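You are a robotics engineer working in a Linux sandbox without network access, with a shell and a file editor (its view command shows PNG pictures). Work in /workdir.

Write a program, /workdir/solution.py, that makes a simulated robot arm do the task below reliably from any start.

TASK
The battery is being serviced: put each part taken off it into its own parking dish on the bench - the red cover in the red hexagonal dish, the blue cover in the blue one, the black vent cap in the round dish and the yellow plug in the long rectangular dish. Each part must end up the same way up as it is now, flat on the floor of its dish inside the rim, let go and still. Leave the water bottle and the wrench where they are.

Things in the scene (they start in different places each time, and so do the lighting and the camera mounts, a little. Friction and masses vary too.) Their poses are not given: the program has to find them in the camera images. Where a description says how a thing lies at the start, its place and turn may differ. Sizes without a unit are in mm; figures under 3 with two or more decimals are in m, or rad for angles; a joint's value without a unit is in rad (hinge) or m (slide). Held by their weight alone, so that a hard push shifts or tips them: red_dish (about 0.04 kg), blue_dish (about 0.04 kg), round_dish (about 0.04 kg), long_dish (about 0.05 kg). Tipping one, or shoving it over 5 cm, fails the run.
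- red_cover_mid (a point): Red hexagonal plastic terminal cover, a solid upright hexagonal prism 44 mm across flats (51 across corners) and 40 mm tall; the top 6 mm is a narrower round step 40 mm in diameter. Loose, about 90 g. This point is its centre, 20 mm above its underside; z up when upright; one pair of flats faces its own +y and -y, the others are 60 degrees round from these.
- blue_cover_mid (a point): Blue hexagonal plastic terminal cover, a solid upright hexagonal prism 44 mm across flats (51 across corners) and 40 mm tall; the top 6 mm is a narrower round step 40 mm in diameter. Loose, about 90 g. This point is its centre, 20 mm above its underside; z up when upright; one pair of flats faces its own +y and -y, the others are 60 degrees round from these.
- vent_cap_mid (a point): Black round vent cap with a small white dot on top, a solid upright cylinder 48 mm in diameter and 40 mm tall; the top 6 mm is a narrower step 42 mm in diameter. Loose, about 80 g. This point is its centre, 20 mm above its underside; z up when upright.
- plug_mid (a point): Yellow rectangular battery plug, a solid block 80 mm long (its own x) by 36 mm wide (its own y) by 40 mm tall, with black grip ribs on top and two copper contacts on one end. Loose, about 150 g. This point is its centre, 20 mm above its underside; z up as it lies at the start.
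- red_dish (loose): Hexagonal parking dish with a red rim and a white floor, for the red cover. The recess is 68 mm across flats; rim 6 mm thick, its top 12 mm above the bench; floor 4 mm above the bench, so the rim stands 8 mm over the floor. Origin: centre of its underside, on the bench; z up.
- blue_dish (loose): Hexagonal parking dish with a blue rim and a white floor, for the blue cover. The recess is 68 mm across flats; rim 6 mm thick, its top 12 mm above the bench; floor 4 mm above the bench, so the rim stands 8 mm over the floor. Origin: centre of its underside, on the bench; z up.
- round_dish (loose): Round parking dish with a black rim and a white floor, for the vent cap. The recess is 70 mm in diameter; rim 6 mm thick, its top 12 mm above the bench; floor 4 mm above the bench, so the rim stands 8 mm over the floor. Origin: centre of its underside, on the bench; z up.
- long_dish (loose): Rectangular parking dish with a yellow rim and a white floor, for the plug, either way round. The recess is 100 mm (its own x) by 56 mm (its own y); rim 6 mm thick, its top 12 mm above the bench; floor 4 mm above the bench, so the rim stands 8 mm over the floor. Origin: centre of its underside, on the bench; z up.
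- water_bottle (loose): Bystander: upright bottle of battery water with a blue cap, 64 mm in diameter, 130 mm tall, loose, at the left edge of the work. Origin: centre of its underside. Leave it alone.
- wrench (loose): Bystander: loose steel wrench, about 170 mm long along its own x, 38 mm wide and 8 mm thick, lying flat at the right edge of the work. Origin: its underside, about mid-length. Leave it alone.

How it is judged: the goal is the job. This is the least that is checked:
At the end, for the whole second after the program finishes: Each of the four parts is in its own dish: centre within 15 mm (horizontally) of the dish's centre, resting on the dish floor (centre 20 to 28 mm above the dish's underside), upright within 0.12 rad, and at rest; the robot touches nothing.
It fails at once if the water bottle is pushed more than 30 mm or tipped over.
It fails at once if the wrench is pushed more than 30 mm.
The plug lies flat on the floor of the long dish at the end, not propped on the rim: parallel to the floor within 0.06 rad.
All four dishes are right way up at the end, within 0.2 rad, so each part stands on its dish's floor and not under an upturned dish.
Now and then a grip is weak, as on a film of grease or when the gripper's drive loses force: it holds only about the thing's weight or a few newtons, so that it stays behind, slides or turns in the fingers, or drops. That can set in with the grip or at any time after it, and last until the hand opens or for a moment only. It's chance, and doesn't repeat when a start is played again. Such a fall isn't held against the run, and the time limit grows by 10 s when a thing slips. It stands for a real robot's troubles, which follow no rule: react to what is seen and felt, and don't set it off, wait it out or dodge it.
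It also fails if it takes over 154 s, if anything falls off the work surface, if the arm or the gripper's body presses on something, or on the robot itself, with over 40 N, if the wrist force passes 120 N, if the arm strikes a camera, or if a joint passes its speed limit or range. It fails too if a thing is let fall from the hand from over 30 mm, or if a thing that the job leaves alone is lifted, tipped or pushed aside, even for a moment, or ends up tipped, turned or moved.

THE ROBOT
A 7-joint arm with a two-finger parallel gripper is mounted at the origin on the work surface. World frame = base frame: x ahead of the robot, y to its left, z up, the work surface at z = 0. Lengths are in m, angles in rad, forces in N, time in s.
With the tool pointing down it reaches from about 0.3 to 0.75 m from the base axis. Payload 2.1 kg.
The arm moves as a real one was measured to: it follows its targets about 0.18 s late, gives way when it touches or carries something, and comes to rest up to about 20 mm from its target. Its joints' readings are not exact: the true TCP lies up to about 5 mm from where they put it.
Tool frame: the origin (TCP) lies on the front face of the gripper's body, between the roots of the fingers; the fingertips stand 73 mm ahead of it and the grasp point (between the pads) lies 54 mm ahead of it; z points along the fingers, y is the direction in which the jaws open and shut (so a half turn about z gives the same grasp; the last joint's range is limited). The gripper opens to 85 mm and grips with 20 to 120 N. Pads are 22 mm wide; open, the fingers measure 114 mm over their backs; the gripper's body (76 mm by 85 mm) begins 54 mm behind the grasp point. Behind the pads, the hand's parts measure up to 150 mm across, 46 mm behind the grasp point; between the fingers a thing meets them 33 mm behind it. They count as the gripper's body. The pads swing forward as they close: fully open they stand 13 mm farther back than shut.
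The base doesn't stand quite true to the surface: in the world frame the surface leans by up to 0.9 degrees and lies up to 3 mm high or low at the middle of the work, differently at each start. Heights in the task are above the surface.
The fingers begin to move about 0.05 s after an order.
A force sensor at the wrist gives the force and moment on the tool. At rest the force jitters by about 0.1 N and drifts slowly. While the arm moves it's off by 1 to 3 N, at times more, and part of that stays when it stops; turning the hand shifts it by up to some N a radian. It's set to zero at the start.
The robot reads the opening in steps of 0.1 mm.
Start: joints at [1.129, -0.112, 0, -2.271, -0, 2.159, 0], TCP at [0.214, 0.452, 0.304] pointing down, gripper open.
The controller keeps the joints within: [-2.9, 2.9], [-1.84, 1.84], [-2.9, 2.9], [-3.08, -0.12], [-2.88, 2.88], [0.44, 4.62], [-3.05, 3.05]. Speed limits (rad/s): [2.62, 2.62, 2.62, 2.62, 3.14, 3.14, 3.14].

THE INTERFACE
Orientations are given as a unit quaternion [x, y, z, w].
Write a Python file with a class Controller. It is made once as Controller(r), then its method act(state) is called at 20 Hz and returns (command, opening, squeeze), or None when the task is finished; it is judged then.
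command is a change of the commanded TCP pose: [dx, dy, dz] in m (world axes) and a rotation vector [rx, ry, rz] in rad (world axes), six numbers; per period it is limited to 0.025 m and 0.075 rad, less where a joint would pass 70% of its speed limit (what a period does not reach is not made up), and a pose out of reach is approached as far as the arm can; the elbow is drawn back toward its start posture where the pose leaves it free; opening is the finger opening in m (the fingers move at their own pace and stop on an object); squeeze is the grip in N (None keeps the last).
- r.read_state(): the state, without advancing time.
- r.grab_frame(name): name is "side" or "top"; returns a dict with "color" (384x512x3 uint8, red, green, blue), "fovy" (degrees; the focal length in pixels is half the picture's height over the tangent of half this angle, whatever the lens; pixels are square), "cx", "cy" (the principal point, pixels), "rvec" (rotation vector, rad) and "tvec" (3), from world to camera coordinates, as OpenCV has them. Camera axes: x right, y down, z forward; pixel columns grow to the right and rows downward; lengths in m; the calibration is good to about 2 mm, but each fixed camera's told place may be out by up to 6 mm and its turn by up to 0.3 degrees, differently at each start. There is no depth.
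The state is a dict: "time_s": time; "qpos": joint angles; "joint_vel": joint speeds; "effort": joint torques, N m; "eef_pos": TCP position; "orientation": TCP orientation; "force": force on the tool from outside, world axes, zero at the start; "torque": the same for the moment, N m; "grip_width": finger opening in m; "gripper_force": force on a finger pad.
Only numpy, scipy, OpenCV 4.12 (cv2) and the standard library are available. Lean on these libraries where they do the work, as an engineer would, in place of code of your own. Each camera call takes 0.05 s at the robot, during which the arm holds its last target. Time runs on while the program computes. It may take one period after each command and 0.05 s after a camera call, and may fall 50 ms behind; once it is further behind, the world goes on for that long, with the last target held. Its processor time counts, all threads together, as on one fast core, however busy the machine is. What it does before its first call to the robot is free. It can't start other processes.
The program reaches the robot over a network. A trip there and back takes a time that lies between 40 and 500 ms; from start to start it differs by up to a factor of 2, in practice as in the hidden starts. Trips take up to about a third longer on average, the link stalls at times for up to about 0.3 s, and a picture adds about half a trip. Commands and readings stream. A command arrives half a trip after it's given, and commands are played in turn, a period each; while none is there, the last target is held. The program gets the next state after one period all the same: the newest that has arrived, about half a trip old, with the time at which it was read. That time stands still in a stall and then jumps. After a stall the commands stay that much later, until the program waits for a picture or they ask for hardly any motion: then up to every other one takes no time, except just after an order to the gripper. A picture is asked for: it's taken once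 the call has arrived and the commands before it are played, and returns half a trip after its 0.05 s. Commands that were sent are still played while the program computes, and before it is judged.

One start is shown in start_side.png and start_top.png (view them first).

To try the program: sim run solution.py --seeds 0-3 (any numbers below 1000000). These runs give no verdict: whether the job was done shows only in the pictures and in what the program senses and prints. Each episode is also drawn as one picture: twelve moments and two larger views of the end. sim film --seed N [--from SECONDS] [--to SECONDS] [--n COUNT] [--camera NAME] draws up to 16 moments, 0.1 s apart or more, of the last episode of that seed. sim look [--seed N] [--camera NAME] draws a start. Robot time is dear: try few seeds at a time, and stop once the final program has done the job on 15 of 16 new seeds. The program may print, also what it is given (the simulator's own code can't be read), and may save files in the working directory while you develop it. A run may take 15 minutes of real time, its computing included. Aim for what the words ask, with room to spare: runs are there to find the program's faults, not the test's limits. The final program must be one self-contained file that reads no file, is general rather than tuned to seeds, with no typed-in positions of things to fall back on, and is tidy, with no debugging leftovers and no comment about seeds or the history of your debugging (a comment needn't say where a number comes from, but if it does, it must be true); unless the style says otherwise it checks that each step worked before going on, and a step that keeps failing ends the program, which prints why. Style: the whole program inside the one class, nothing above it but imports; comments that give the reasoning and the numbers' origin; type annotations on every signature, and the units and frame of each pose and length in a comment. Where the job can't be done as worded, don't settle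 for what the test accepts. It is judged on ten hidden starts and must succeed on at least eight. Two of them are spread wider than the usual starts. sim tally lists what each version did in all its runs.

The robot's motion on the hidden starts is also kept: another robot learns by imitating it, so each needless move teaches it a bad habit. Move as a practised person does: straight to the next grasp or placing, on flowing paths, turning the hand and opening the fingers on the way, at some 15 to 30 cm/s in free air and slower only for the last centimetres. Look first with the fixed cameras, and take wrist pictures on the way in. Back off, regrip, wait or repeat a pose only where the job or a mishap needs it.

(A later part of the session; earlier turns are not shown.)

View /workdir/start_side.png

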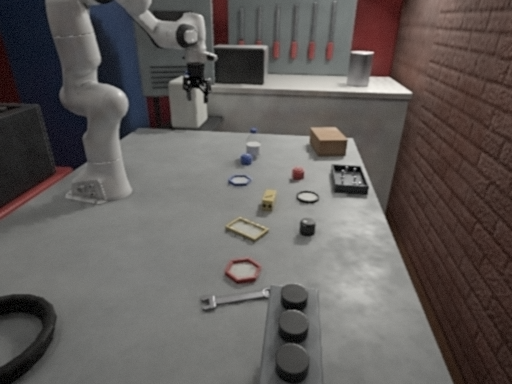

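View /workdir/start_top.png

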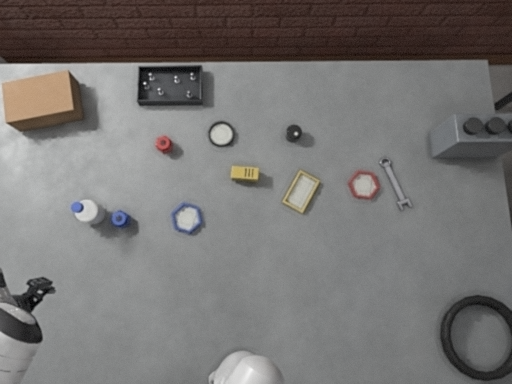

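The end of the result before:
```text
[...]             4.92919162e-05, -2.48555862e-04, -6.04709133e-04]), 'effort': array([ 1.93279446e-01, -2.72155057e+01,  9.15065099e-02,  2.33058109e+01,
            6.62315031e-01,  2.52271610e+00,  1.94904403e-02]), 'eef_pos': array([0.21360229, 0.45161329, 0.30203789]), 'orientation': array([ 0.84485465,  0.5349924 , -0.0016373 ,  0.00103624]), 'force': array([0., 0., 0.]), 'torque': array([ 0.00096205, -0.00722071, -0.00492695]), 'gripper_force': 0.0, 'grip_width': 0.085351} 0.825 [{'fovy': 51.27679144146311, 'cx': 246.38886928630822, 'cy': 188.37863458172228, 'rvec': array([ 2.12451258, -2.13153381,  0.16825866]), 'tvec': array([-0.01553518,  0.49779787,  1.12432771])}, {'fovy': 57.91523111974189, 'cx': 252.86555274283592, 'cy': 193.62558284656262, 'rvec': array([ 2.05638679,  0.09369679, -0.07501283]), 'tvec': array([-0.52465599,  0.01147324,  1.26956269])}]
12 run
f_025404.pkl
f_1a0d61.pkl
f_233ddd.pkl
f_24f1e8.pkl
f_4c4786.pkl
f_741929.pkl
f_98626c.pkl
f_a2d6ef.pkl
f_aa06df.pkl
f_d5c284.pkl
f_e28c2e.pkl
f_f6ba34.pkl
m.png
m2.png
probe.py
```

```bash
cd /workdir/dev; i=0; for n in aa06df 24f1e8 e28c2e a2d6ef 741929 233ddd 4c4786 f6ba34 98626c 025404 d5c284 1a0d61; do mv f_$n.pkl s$i.pkl; i=$((i+1)); done
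cat > rect.py <<'E'
import pickle,cv2,numpy as np
def K(f):
    fl=192/np.tan(np.radians(f['fovy'])/2); return np.array([[fl,0,f['cx']],[0,fl,f['cy']],[0,0,1]])
def rect(f,z,x0=0.9,y0=0.6,res=0.001,w=1200,h=650):
    R=cv2.Rodrigues(f['rvec'])[0]
    A=np.array([[0,-res,x0],[-res,0,y0],[0,0,z]])
    H=K(f)@(R@A+np.outer(f['tvec'],[0,0,1]))
    return cv2.warpPerspective(f['color'][...,::-1],H,(w,h),flags=cv2.INTER_CUBIC|cv2.WARP_INVERSE_MAP)
if __name__=='__main__':
    fr,_=pickle.load(open('s2.pkl','rb'))
    for f in fr: R=cv2.Rodrigues(f['rvec'])[0]; print(-R.T@f['tvec'])
    print(np.std(fr[0]['color'].astype(float)-fr[2]['color'])/1.41)
    cv2.imwrite('m.png',np.vstack([rect(fr[0],0.012),rect(fr[1],0.012)]))
    cv2.imwrite('m2.png',np.vstack([cv2.resize(fr[0]['color'][120:240,130:390,::-1],None,fx=6,fy=6,interpolation=cv2.INTER_NEAREST),cv2.resize(fr[1]['color'][140:260,130:390,::-1],None,fx=6,fy=6,interpolation=cv2.INTER_NEAREST)]))
E
python3 rect.py
```

View /workdir/dev/m.png

View /workdir/dev/m2.png

```text
[ 0.29186937 -0.05714356  1.16134364]
[ 0.62709409 -1.04528266  0.58279149]
[ 0.29186937 -0.05714356  1.16134364]
1.9097081214196687
```

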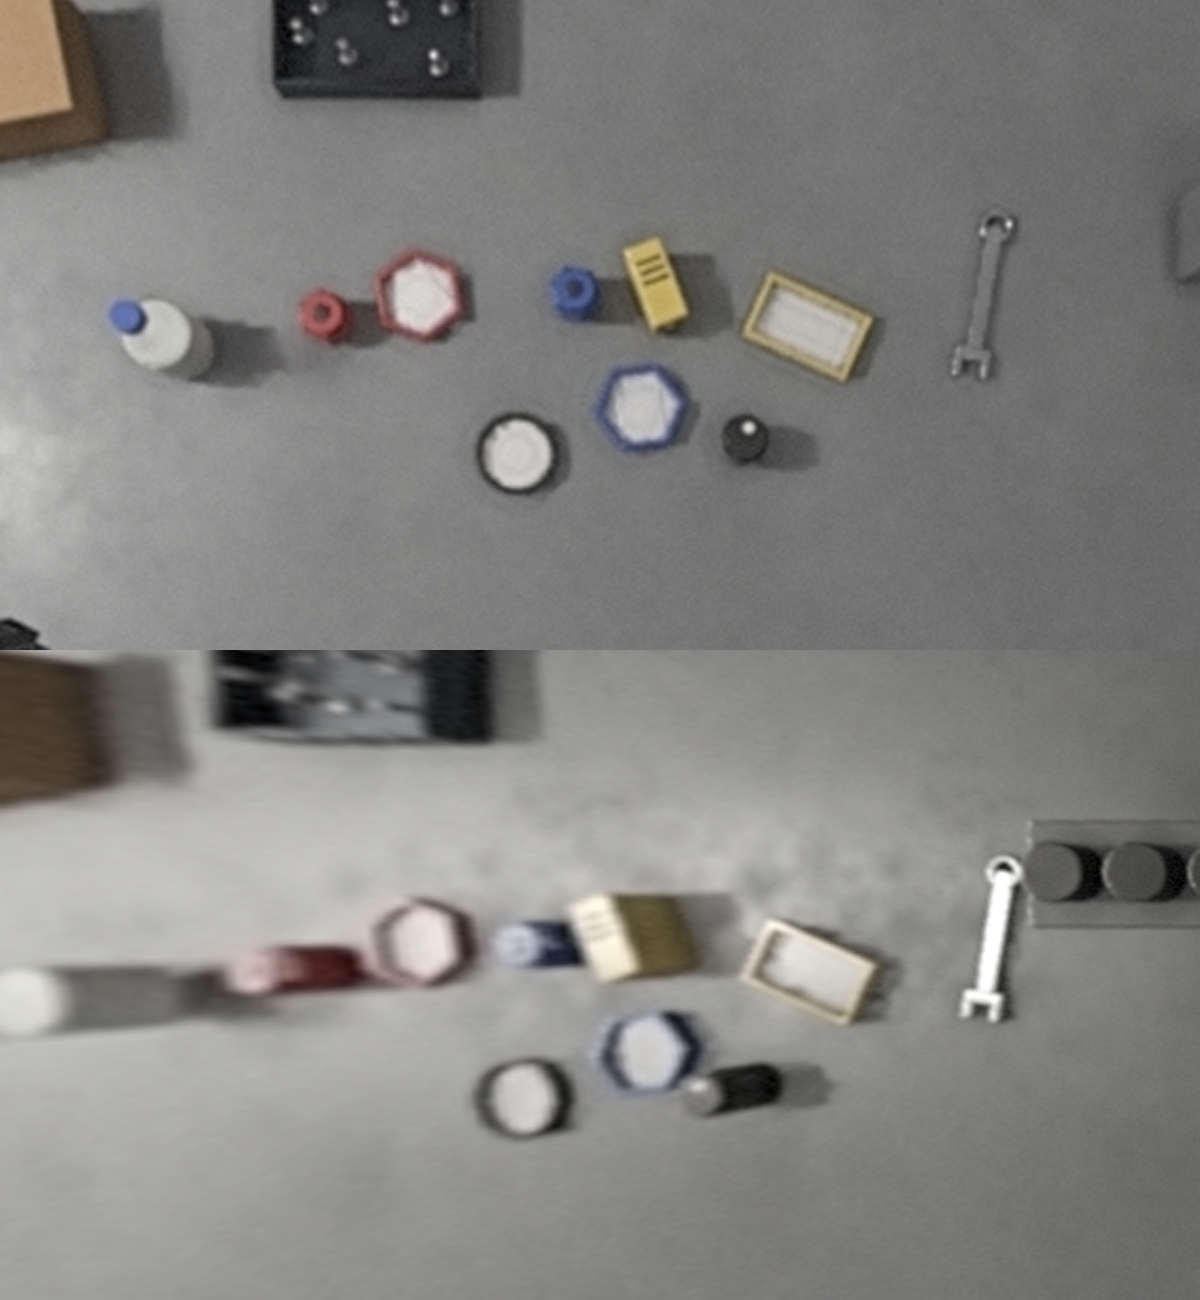

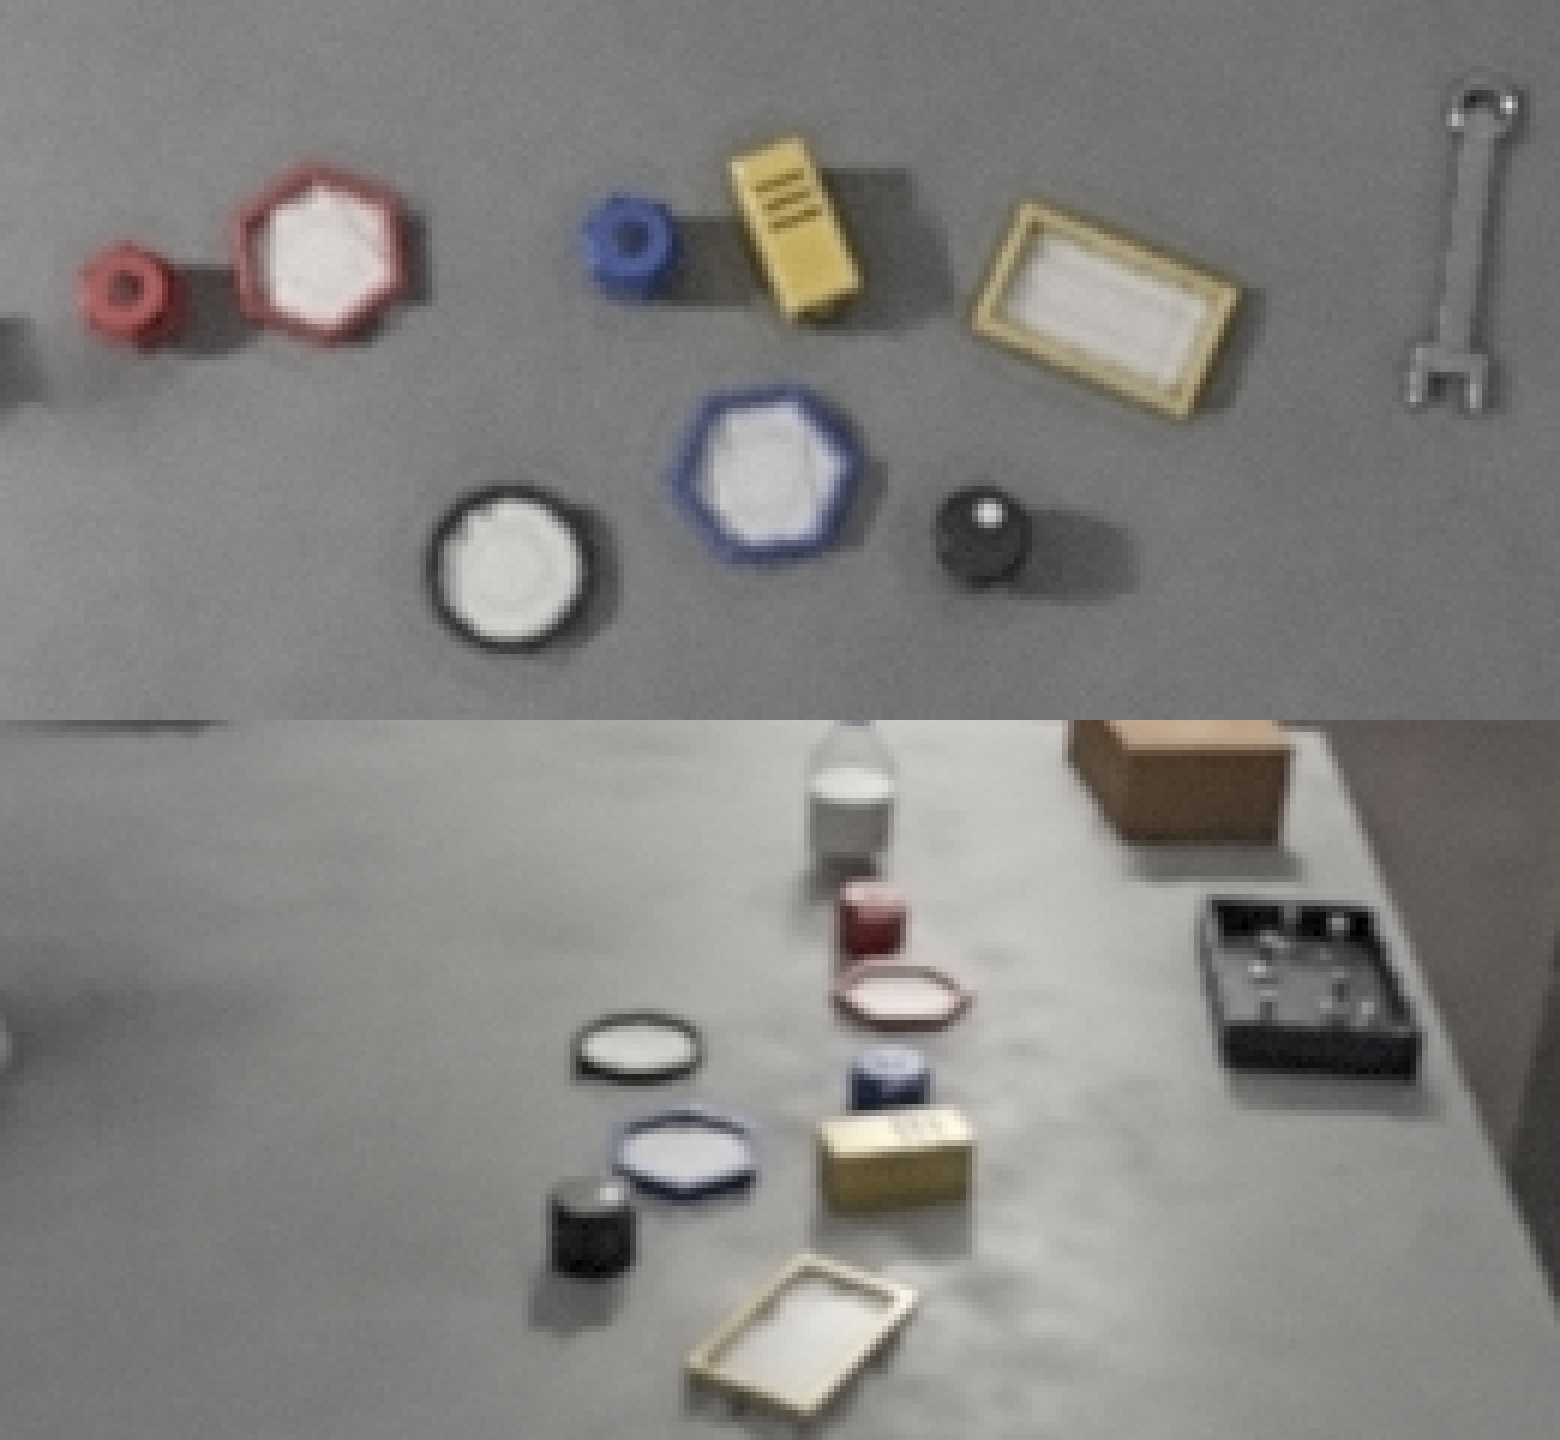

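```bash
cd /workdir/dev; cat > col.py <<'E'
import pickle,cv2,numpy as np
from rect import *
rows=[]
for s in range(12):
    fr,_=pickle.load(open(f's{s}.pkl','rb'))
    rows.append(rect(fr[0],0.02,x0=0.8,y0=0.55,res=0.0016,w=690,h=330))
cv2.imwrite('m.png',np.vstack([np.hstack(rows[i*3:i*3+3]) for i in range(4)]))
rows=[]
for s in range(12):
    fr,_=pickle.load(open(f's{s}.pkl','rb'))
    rows.append(cv2.resize(fr[1]['color'][120:300,190:360,::-1],None,fx=3,fy=3,interpolation=cv2.INTER_CUBIC))
cv2.imwrite('m2.png',np.vstack([np.hstack(rows[i*4:i*4+4]) for i in range(3)]))
E
python3 col.py
```

View /workdir/dev/m.png

View /workdir/dev/m2.png

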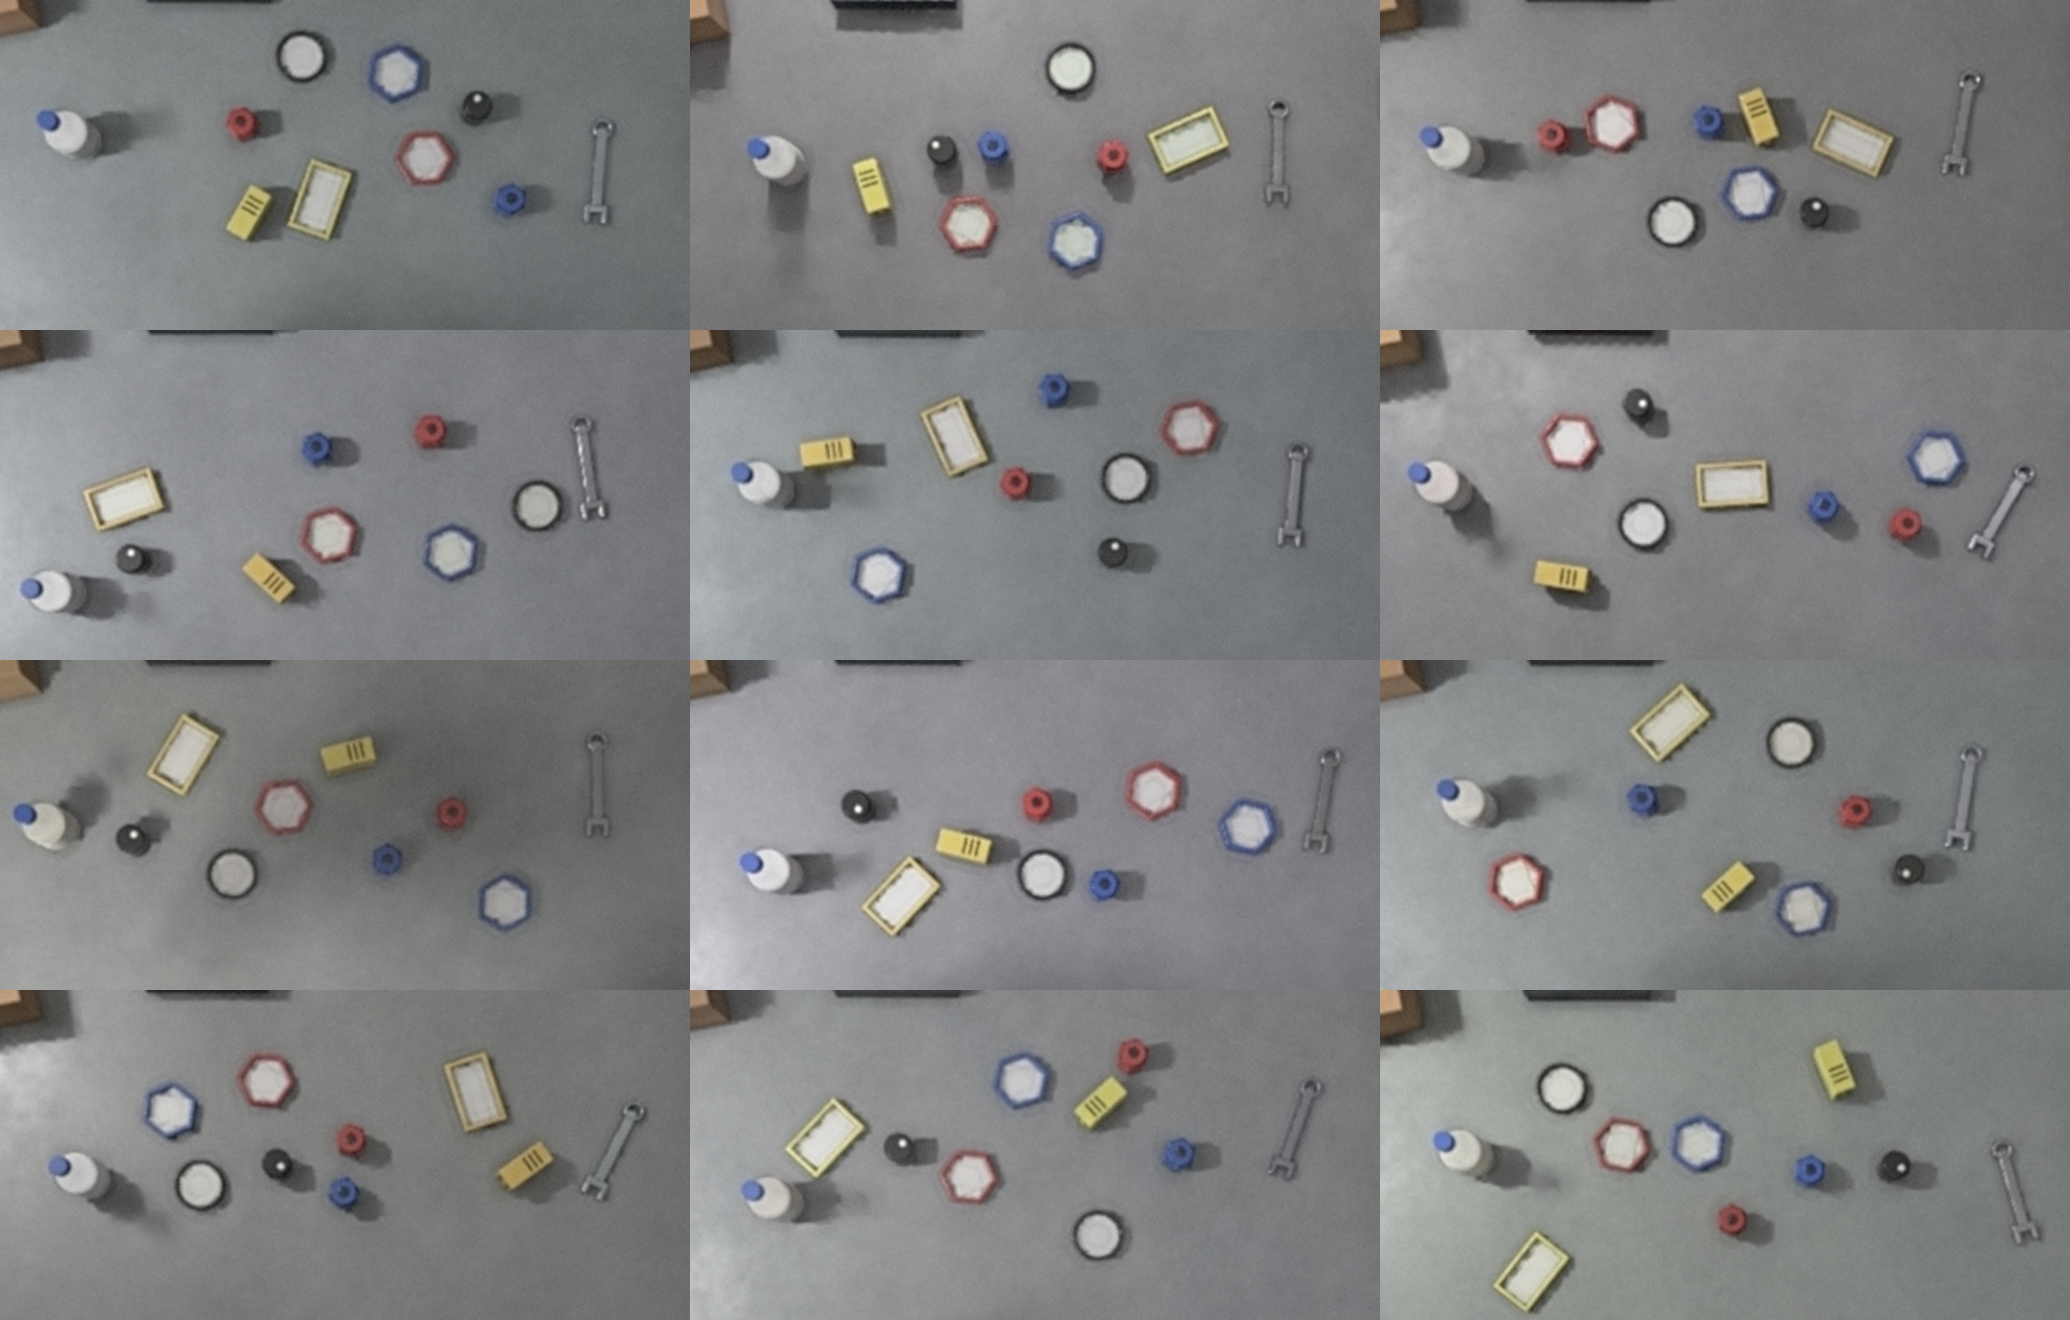

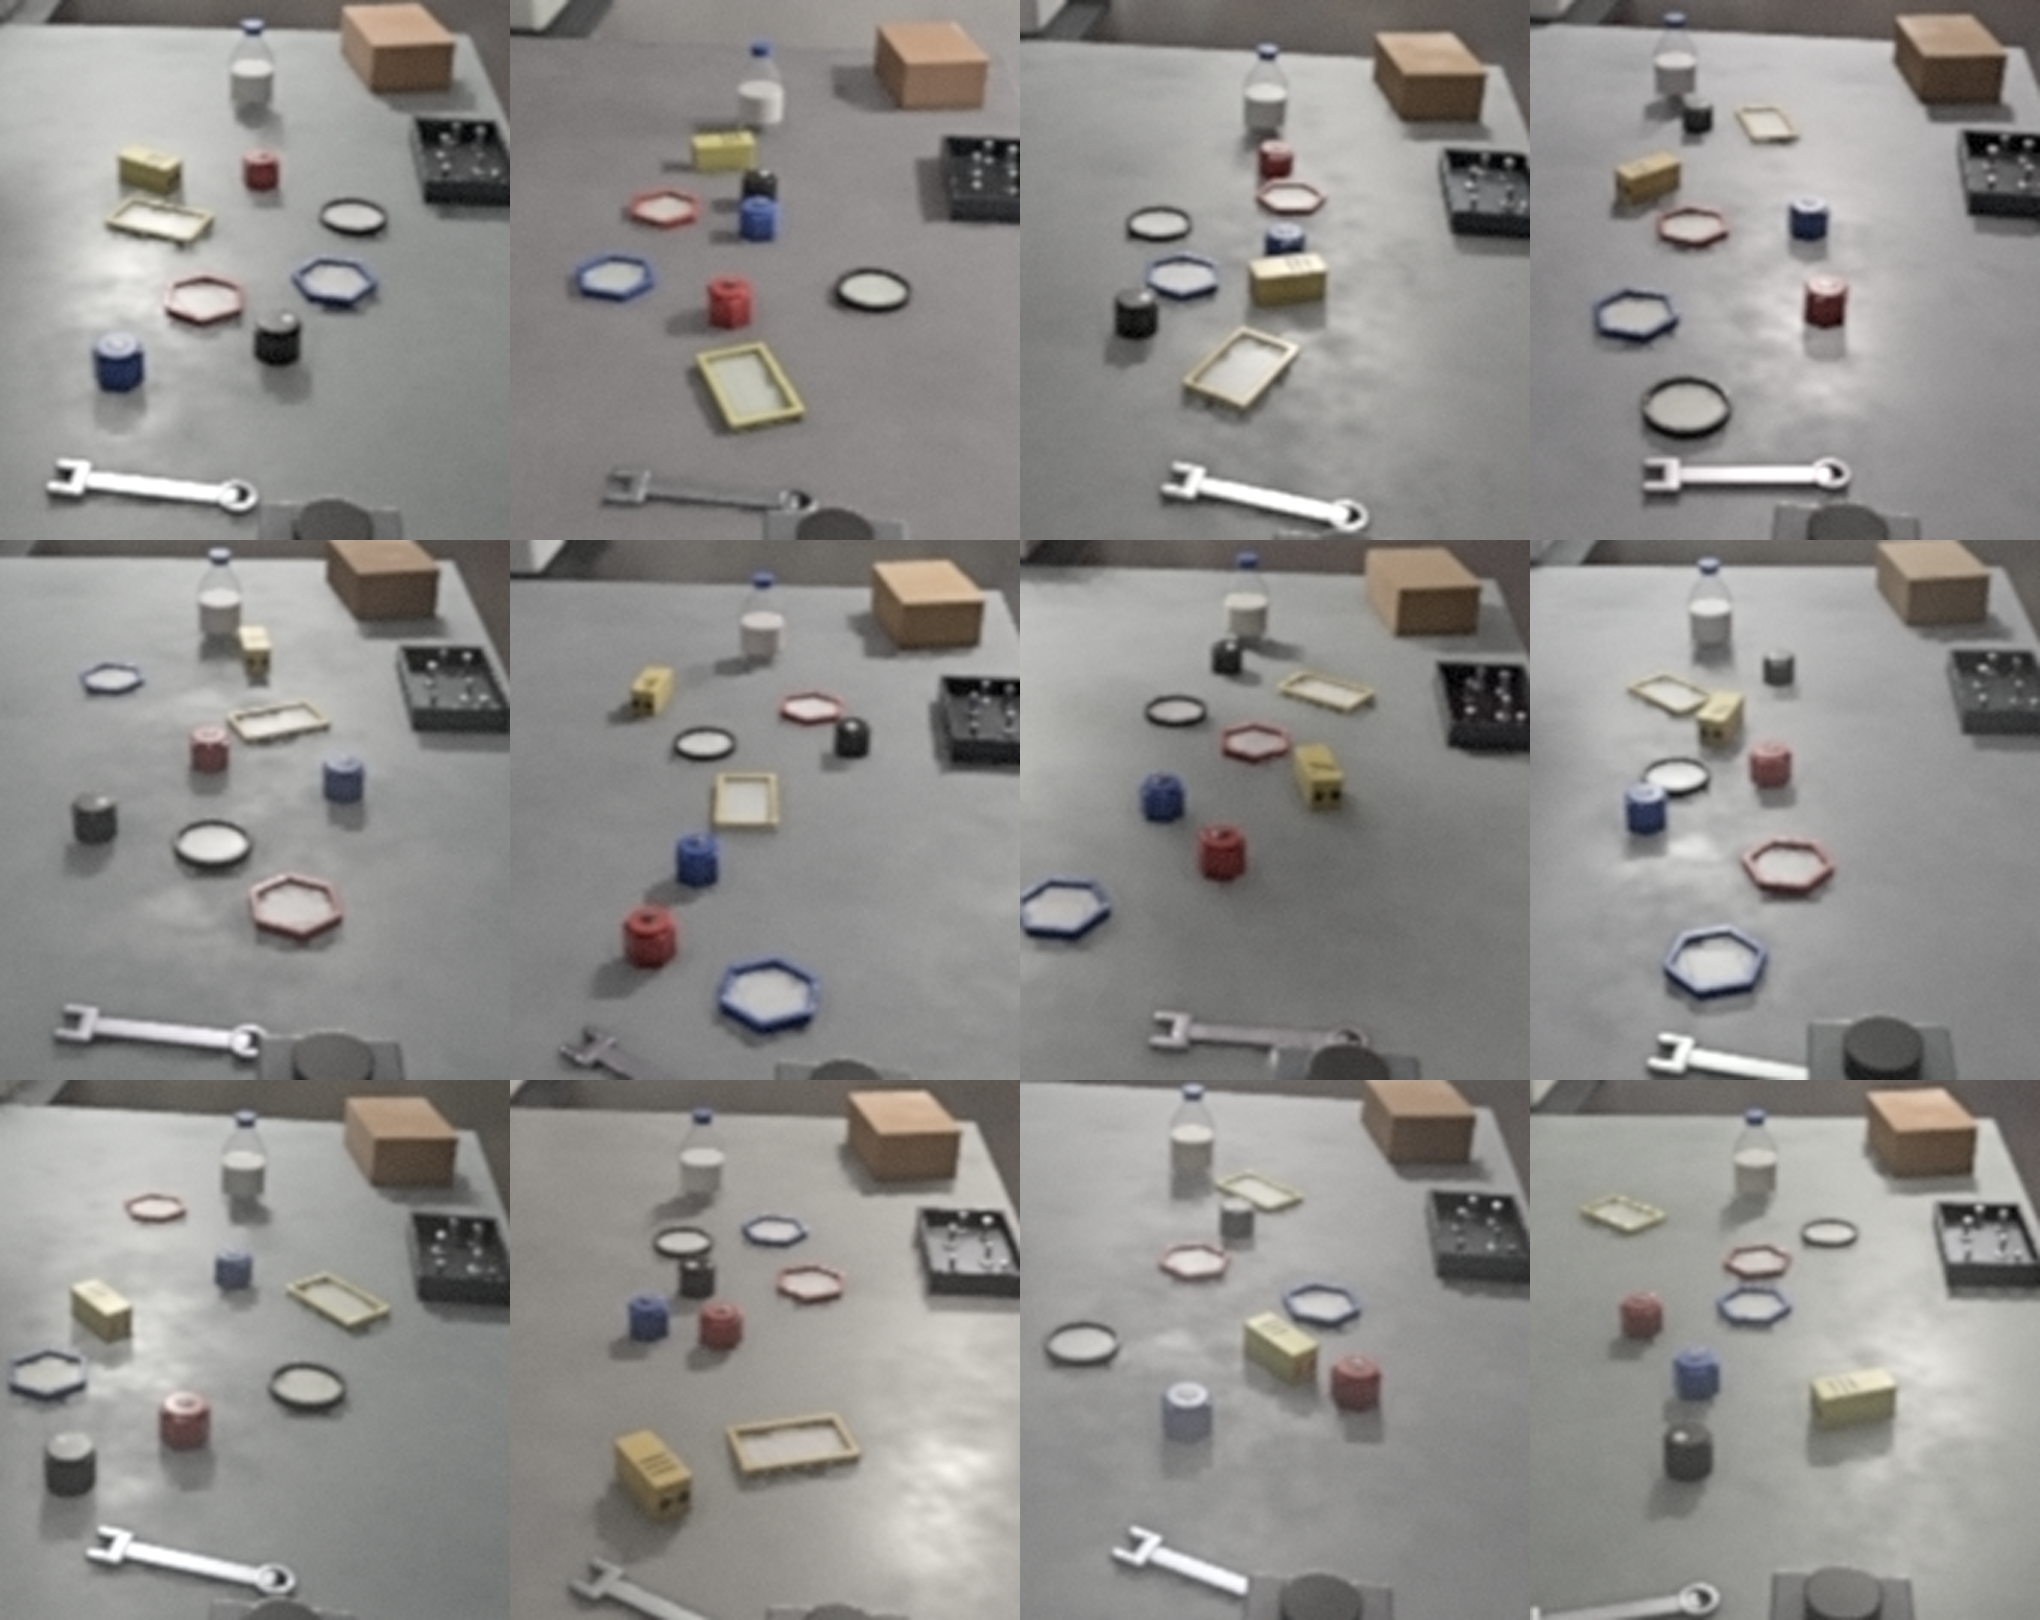

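```bash
cd /workdir/dev; cat > vis.py <<'E'
import cv2, numpy as np
from scipy.optimize import least_squares
from scipy.special import expit
from scipy.spatial.transform import Rotation
class V:
    PARTS=("red cover","blue cover","vent cap","plug")
    DISHES=("red dish","blue dish","round dish","long dish")
    @staticmethod
    def ngon(n,flats):
        a=np.arange(n)*2*np.pi/n
        return flats/2/np.cos(np.pi/n)*np.c_[np.cos(a),np.sin(a)]
    @staticmethod
    def box(l,w): return np.array([[1,1],[-1,1],[-1,-1],[1,-1]])*[l/2,w/2]
    def __init__(s):
        g,b=s.ngon,s.box
        cover=[(g(6,.044),0,.034),(g(16,.0397),.034,.04),(g(12,.014),.04,.04)]
        s.shapes=[cover,cover,[(g(16,.0477),0,.034),(g(16,.0417),.034,.04)],[(b(.08,.036),0,.04)]]
        for o,i in ((g(6,.08),g(6,.068)),(g(6,.08),g(6,.068)),(g(20,.0817),g(20,.0697)),(b(.112,.068),b(.1,.056))):
            s.shapes.append([(o,0,.012),(i,.012,.012),(i,.004,.004)])
        s.sym=[np.pi/3,np.pi/3,0,np.pi]*2
    def view(s,f):
        fl=f['color'].shape[0]/2/np.tan(np.radians(f['fovy'])/2)
        K=np.array([[fl,0,f['cx']],[0,fl,f['cy']],[0,0,1]])
        R=cv2.Rodrigues(np.asarray(f['rvec'],float))[0]; t=np.asarray(f['tvec'],float)
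        return dict(img=f['color'].astype(np.float32),P=K@np.c_[R,t],eye=-R.T@t,f=fl)
    @staticmethod
    def project(v,p):
        h=p@v['P'][:,:3].T+v['P'][:,3]
        return h[...,:2]/h[...,2:]
    def plan(s,v,z):
        A=np.array([[.003,0,.15],[0,.003,-.66],[0,0,z],[0,0,1]])
        return cv2.warpPerspective(v['img'],v['P']@A,(230,440),flags=cv2.INTER_LINEAR|cv2.WARP_INVERSE_MAP)
    def colours(s,im):
        im=im/np.median(im.reshape(-1,3)[::7],axis=0).astype(np.float32)
        lum=im.mean(2)
        bench=cv2.medianBlur(np.clip(lum*100,0,255).astype(np.uint8),61)/np.float32(100)
        r,g,b=np.moveaxis(im/(lum[...,None]+.1),2,0)
        ramp=lambda x,a,c:np.clip((x-a)/(c-a),0,1).astype(np.float32)
        red=ramp(r-g-np.abs(g-b),.08,.25); blue=ramp(b-np.maximum(r,g),.08,.25); yel=ramp(np.minimum(r,g)-b-.5*np.abs(r-g),.06,.2)
        grey=1-np.maximum.reduce([red,blue,yel])
        return [red,blue,ramp(lum/bench,.7,.5)*grey,yel,ramp(lum/bench,1.05,1.25)*grey]
    def turn(s,yaw):
        c,n=np.cos(yaw),np.sin(yaw); return np.array([[c,-n],[n,c]])
    def stamp(s,poly,yaw,grow=0):
        m=np.zeros((51,51),np.uint8)
        cv2.fillConvexPoly(m,np.round((poly@s.turn(yaw).T/.003+25)*16).astype(np.int32),1,shift=4)
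        return m.astype(np.float32)
    def search(s,v):
        out=[]
        maps=[s.colours(s.plan(v,z)) for z in (.03,.01)]
        X,Y=np.meshgrid(.15+.003*np.arange(230),-.66+.003*np.arange(440))
        rad=np.hypot(X,Y); reach=(rad>.27)&(rad<.8)
        mean=lambda m,k:cv2.filter2D(m,-1,k/k.sum())
        for i in range(8):
            m=maps[i//4]; best=(-9,)
            for yaw in (np.arange(0,s.sym[i],np.pi/12) if s.sym[i] else [0]):
                o=s.shapes[i][0][0]
                if i<4:
                    body=s.stamp(o*.9,yaw); ring=cv2.dilate(body,np.ones((7,7)))-cv2.dilate(body,np.ones((5,5)))
                    sc=cv2.filter2D(m[i],-1,body/body.sum()-.5*ring/ring.sum())
                else:
                    inn=s.shapes[i][1][0]
                    fl=s.stamp(inn*.85,yaw); rim=s.stamp(o*.97,yaw)-s.stamp(inn*.97,yaw)
                    sc=np.minimum(mean(m[i-4],rim)*1.3,mean(m[4],fl))
                _,top,_,at=cv2.minMaxLoc(sc,reach.astype(np.uint8))
                if top>best[0]: best=(top,X[at[::-1]],Y[at[::-1]],yaw)
            out.append(best)
        return out
    def outlines(s,v,i,pose):
        out=[]
        for poly,lo,hi in s.shapes[i]:
            xy=poly@s.turn(pose[3]).T+pose[:2]; n=len(xy)
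            px=s.project(v,np.c_[np.r_[xy,xy],np.repeat([lo,hi],n)+pose[2]])
            if hi>lo: out.append(px[cv2.convexHull(px.astype(np.float32),returnPoints=False)[:,0]])
            out.append(px[n:])
        return out
    def inside(s,poly,px):
        e=np.roll(poly,-1,0)-poly
        nrm=np.c_[-e[:,1],e[:,0]]/(np.hypot(*e.T)[:,None]+1e-9)
        off=(nrm*poly).sum(1)
        sg=np.sign((nrm@poly.mean(0)-off).sum())
        return (sg*(nrm@px.T-off[:,None])).min(0)
    def fit(s,v,i,pose,hide=(),yaws=(0,),free_yaw=True,lumw=.4,dbg=None):
        pose=np.array(pose,float)
        hull=cv2.convexHull(np.vstack(s.outlines(v,i,pose)).astype(np.float32))[:,0].astype(float)
        lo=np.maximum(hull.min(0)-5,0).astype(int); hi=np.minimum(hull.max(0)+6,v['img'].shape[1::-1]).astype(int)
        px=np.mgrid[lo[0]:hi[0],lo[1]:hi[1]].reshape(2,-1).T
        keep=s.inside(hull,px)>-3
        n0=keep.sum()
        for h in hide: keep&=s.inside(h,px)<-1
        px=px[keep]; rgb=v['img'][px[:,1],px[:,0]].astype(float)
        lum=rgb.mean(1,keepdims=True)
        data=rgb-lum*(1-(1 if i%4==2 else lumw))
        pxf=px.astype(float)
        def model(q):
            p=pose+[q[0]*1e-3,q[1]*1e-3,0,q[2]*.04 if len(q)>2 else 0]
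            d=[s.inside(o,pxf) for o in s.outlines(v,i,p)]
            if i>=4: d[-1]=np.minimum(d[-1],d[-2])
            cov=expit(np.array(d)/.36)
            B=np.ones((len(d)+1,len(px)))
            for k,c in enumerate(cov):
                B[:k+1]*=1-c; B[k+1]=c
            G=B@B.T
            # adjacent layers
            D=np.diff(np.eye(len(B))[1:],axis=0)
            col=np.linalg.solve(G+.5*D.T@D+1e-6*np.eye(len(B)),B@data)
            return B.T@col
        res=lambda q:(model(q)-data).ravel()
        nq=3 if s.sym[i] and free_yaw else 2
        best=None
        for y in yaws:
            r=least_squares(res,np.array([0,0,y/.04])[:nq],loss='soft_l1',f_scale=6,ftol=1e-3,xtol=1e-3,max_nfev=15,x_scale=3.)
            if best is None or r.cost<best.cost: best=r
        q=best.x
        if dbg is not None:
            a=np.zeros((2,50,50,3)); k=px-lo; ok=(k<50).all(1)
            a[0,k[ok,1],k[ok,0]]=data[ok]; a[1,k[ok,1],k[ok,0]]=model(q)[ok]
            dbg.append(np.vstack(a*(1 if i%4==2 else 1/lumw*.7)))
        return pose+[q[0]*1e-3,q[1]*1e-3,0,q[2]*.04 if nq>2 else 0],1-(best.fun**2).sum()/((data-data.mean(0))**2).sum(),len(px)/n0
    def hull(s,v,i,pose):
        return cv2.convexHull(np.vstack(s.outlines(v,i,pose)).astype(np.float32))[:,0].astype(float)
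if __name__=='__main__':
    import pickle,time
    np.set_printoptions(precision=1,suppress=True,linewidth=200)
    cv2.setNumThreads(1)
    s=V(); rows=[]; allres=[]
    for sd in range(12):
        fr,_=pickle.load(open(f's{sd}.pkl','rb'))
        top,side,top2=[s.view(f) for f in fr]
        t=time.process_time(); c=s.search(top); t1=time.process_time()
        P=[np.array([x[1],x[2],0,x[3]]) for x in c]; dbg=[]
        F=[s.fit(top,i,P[i],[s.hull(top,j,P[j]) for j in range(8) if j!=i],yaws=(-.26,.26) if i<2 else (0,),dbg=dbg) for i in range(8)]
        t2=time.process_time()
        F2=[s.fit(top2,i,P[i],[s.hull(top,j,P[j]) for j in range(8) if j!=i],yaws=(-.26,.26) if i<2 else (0,)) for i in range(8)]
        P=np.array([f[0] for f in F])
        S=P
        for it in range(2):
            G=[s.fit(side,i,S[i],[s.hull(side,j,S[j]) for j in range(8) if j!=i],free_yaw=it>0,dbg=dbg if it else None) for i in range(8)]
            d=np.array([g[0] for g in G])-P
            S=P+np.r_[np.median(d[:,:2],0),0,0]
        print(sd,'t',round(t1-t,2),round(t2-t1,2),'score',np.array([x[0] for x in c])*100,'R2',np.array([f[1] for f in F])*100,np.array([f[1] for f in G])*100)
        print('   dx',d[:,0]*1e3,'dy',d[:,1]*1e3,'dyaw',np.degrees(d[:,3]),'rep',np.degrees(np.array([f[0][3] for f in F2])-P[:,3])[:2])
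        A=np.c_[np.ones(8),P[:,:2]]; allres.append(d[:,:2]-A@np.linalg.lstsq(A,d[:,:2],rcond=None)[0])
        rows.append(np.hstack(dbg))
    print(np.mean(allres,0).T*1e3,np.std(allres,0).T*1e3)
    cv2.imwrite('m.png',cv2.resize(np.clip(np.vstack(rows[:6]),0,255).astype(np.uint8)[...,::-1],None,fx=2.5,fy=2.5,interpolation=cv2.INTER_NEAREST))
E
OMP_NUM_THREADS=1 python3 vis.py
```

View /workdir/dev/m.png

```text
0 t 0.26 0.16 score [97.1 98.6 83.5 92.  88.6 93.6 95.9 92.3] R2 [73.8 76.9 47.3 76.1 84.2 87.4 91.8 76.7] [83.2 87.9 80.5 85.8 78.1 80.5 88.8 81.9]
   dx [-3.7 -0.2 -0.7 -2.6 -2.4 -3.1 -3.3 -1.1] dy [-1.4 -3.5 -2.8 -4.  -1.  -2.5 -0.9 -4.7] dyaw [-13.8 -12.9   0.   -4.4   4.6  -1.3   0.   -1.3] rep [-0.4  0.2]
1 t 0.27 0.16 score [98.  98.7 79.2 85.9 95.1 96.3 95.3 82. ] R2 [76.9 71.2 45.7 82.7 83.7 85.2 91.7 74.6] [75.3 44.2 13.5 69.5 86.5 85.5 89.7 77.3]
   dx [  5.1   2.2 -28.1   5.3   5.1   4.9   5.5   4.2] dy [-15.3 -11.8   1.5 -13.9 -11.9 -10.3 -17.6 -14.9] dyaw [-12.9  14.2   0.   -3.6  -1.8  -0.2   0.   -0.2] rep [0.3 0.7]
2 t 0.24 0.13 score [93.3 99.2 78.6 82.8 93.9 97.6 98.6 94.2] R2 [68.  64.4 30.6 78.9 85.2 88.1 92.6 80.8] [70.9 95.  81.3 82.8 86.2 89.6 90.2 74.3]
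   dx [0.2 3.6 5.5 2.8 1.2 3.  2.3 4.2] dy [ 9.7  6.6  1.8 -3.   5.6  1.7  2.7 -3.6] dyaw [-21.    8.8   0.   -0.    0.4  -3.4   0.    0.4] rep [-55.2   0.2]
3 t 0.27 0.11 score [97.6 99.9 77.6 97.6 91.9 71.  92.5 88.4] R2 [75.1 60.9 33.5 69.2 84.  88.9 92.3 76.6] [85.  85.  17.3 83.4 81.1 84.5 83.2 86. ]
   dx [3.7 5.4 7.2 8.8 5.3 6.  5.  6.1] dy [ -2.8  -5.4 -10.9 -20.7  -7.2  -5.6  -2.  -12.5] dyaw [  8.4 -14.8   0.   11.5  -0.2  -1.3   0.   -1.3] rep [ 0.9 -1. ]
4 t 0.26 0.14 score [98.9 99.3 80.  90.3 88.8 92.7 94.1 78.5] R2 [75.7 62.6 43.6 79.1 87.5 84.9 90.5 73.7] [80.4 79.  76.7 71.1 82.1 89.4 89.2 85.5]
   dx [ 1.8  3.1  2.3 -3.9  2.8 -0.7  3.2  1.4] dy [-3.1 -9.3 -0.9 -7.7 -2.7  1.3 -3.1 -7.6] dyaw [-9.8 -5.5  0.   7.2 -1.3 -1.7  0.   0.4] rep [58.5  5.6]
5 t 0.25 0.14 score [97.9 99.8 64.  91.  92.2 95.  97.8 94.2] R2 [78.  70.1 46.8 74.  86.2 87.7 91.6 79.9] [78.4 80.9 60.6 49.3 76.2 89.  92.2 84.5]
   dx [ 1.2 -0.6 -6.9 -8.6 -4.2  2.6 -3.9 -1.9] dy [-7.8 -4.  -8.5  8.9 13.4 -5.1  6.9  2.2] dyaw [-24.5   4.9   0.    4.7   2.8   0.3   0.    0.7] rep [ 0.5 -0.5]
6 t 0.27 0.16 score [99.7 98.  64.7 91.4 14.1 89.8 13.1 19.4] R2 [91.1 81.8 39.8 78.1  5.9 92.  63.9 30. ] [85.3 85.3 58.4 80.5 37.3 86.2 95.8 56.2]
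   dx [  1.7   2.3  -9.6   3.5  -0.6  -1.4  -7.9 -12.1] dy [  8.4   7.8  -2.1   4.9  -3.1  12.9  17.6 -18.9] dyaw [-19.3 -14.3   0.   -2.4   5.2  -1.8   0.    3.6] rep [ 0.2 -0.9]
7 t 0.26 0.15 score [98.5 99.9 64.  91.7 93.1 93.8 97.4 22.8] R2 [78.3 74.9 44.4 76.6 87.2 87.1 89.8 84.9] [76.4 81.9 76.9 64.6 78.3 83.3 92.1 82.9]
   dx [-2.6 -1.5 -9.1 -4.9 -3.9 -2.2 -4.2 -3.2] dy [ -3.   -0.3 -19.4   7.2   1.5   1.2   1.1  -3.5] dyaw [25.8 -0.4  0.   1.8 -1.6  0.3  0.  -3.5] rep [0.1 0.1]
8 t 0.24 0.11 score [96.6 99.4 78.8 88.8 90.2 77.4 93.7 83.7] R2 [79.3 61.2 43.9 75.7 83.6 88.3 91.4 77.6] [76.3 78.3 83.1 85.7 90.6 79.8 85.9 78.9]
   dx [1.3 1.9 2.2 0.5 1.  0.7 1.4 1.6] dy [ -4.  -14.    0.6  -7.9  -7.4  -0.3  -5.8 -11.1] dyaw [16.2 27.6  0.  -3.9 -2.1 -2.   0.  -0.5] rep [1.2 1.8]
9 t 0.26 0.17 score [ 99.8 100.   79.7  94.3  91.4  89.   97.8  82.5] R2 [74.1 66.4 44.8 75.8 87.2 85.3 91.8 77.4] [74.7 77.9 27.3 75.  90.5 89.6 82.4 76.4]
   dx [-10.   -8.  -24.8  -8.6 -10.9 -11.   -9.6  -9.7] dy [-8.2 -7.1 21.3 -7.1 -7.4 -8.1 -6.5 -8.1] dyaw [14.4  8.   0.  -2.8 -0.8 -0.1  0.  -0.3] rep [-0.6 15.9]
10 t 0.27 0.18 score [97.2 98.8 81.  82.4 92.4 92.9 78.8 85.1] R2 [74.8 68.9 37.8 79.6 85.3 88.4 93.3 80.6] [86.5 90.  37.7 83.4 88.7 88.9 89.2 60.1]
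   dx [  5.4   3.9 -27.5   3.9   0.9   2.7   1.2   1.6] dy [ 1.   7.5  9.5  3.7 14.4  8.8 11.4 17. ] dyaw [-9.1 -5.1  0.  -3.   2.2 -1.6  0.  -0.7] rep [-0.  -0.2]
11 t 0.26 0.14 score [100.   99.7  86.6  80.3  87.9  88.4  92.1  84.9] R2 [74.7 74.3 52.4 72.  82.6 83.8 90.7 68.8] [83.2 78.1 71.5 74.2 87.4 87.3 90.6 84.1]
   dx [9.1 7.8 9.  5.5 4.8 5.8 6.2 5.2] dy [-15.9  -5.6  -0.9  -1.4   1.1   0.6   4.   -2.7] dyaw [-13.9 -11.5   0.    1.1   2.3   2.5   0.   -0.8] rep [0.1 0.4]
[[-0.1  1.2 -1.4  0.5  0.3  0.3  0.4 -1.2]
 [-1.8  0.8  0.2 -1.8  1.8  1.3  0.6 -0.9]] [[1.5 1.8 2.3 2.8 2.5 1.5 2.1 4. ]
 [3.4 4.  4.5 3.8 2.  2.4 2.5 5.6]]
/workdir/dev/vis.py:41: RuntimeWarning: invalid value encountered in divide
  return [red,blue,ramp(lum/bench,.7,.5)*grey,yel,ramp(lum/bench,1.05,1.25)*grey]
```

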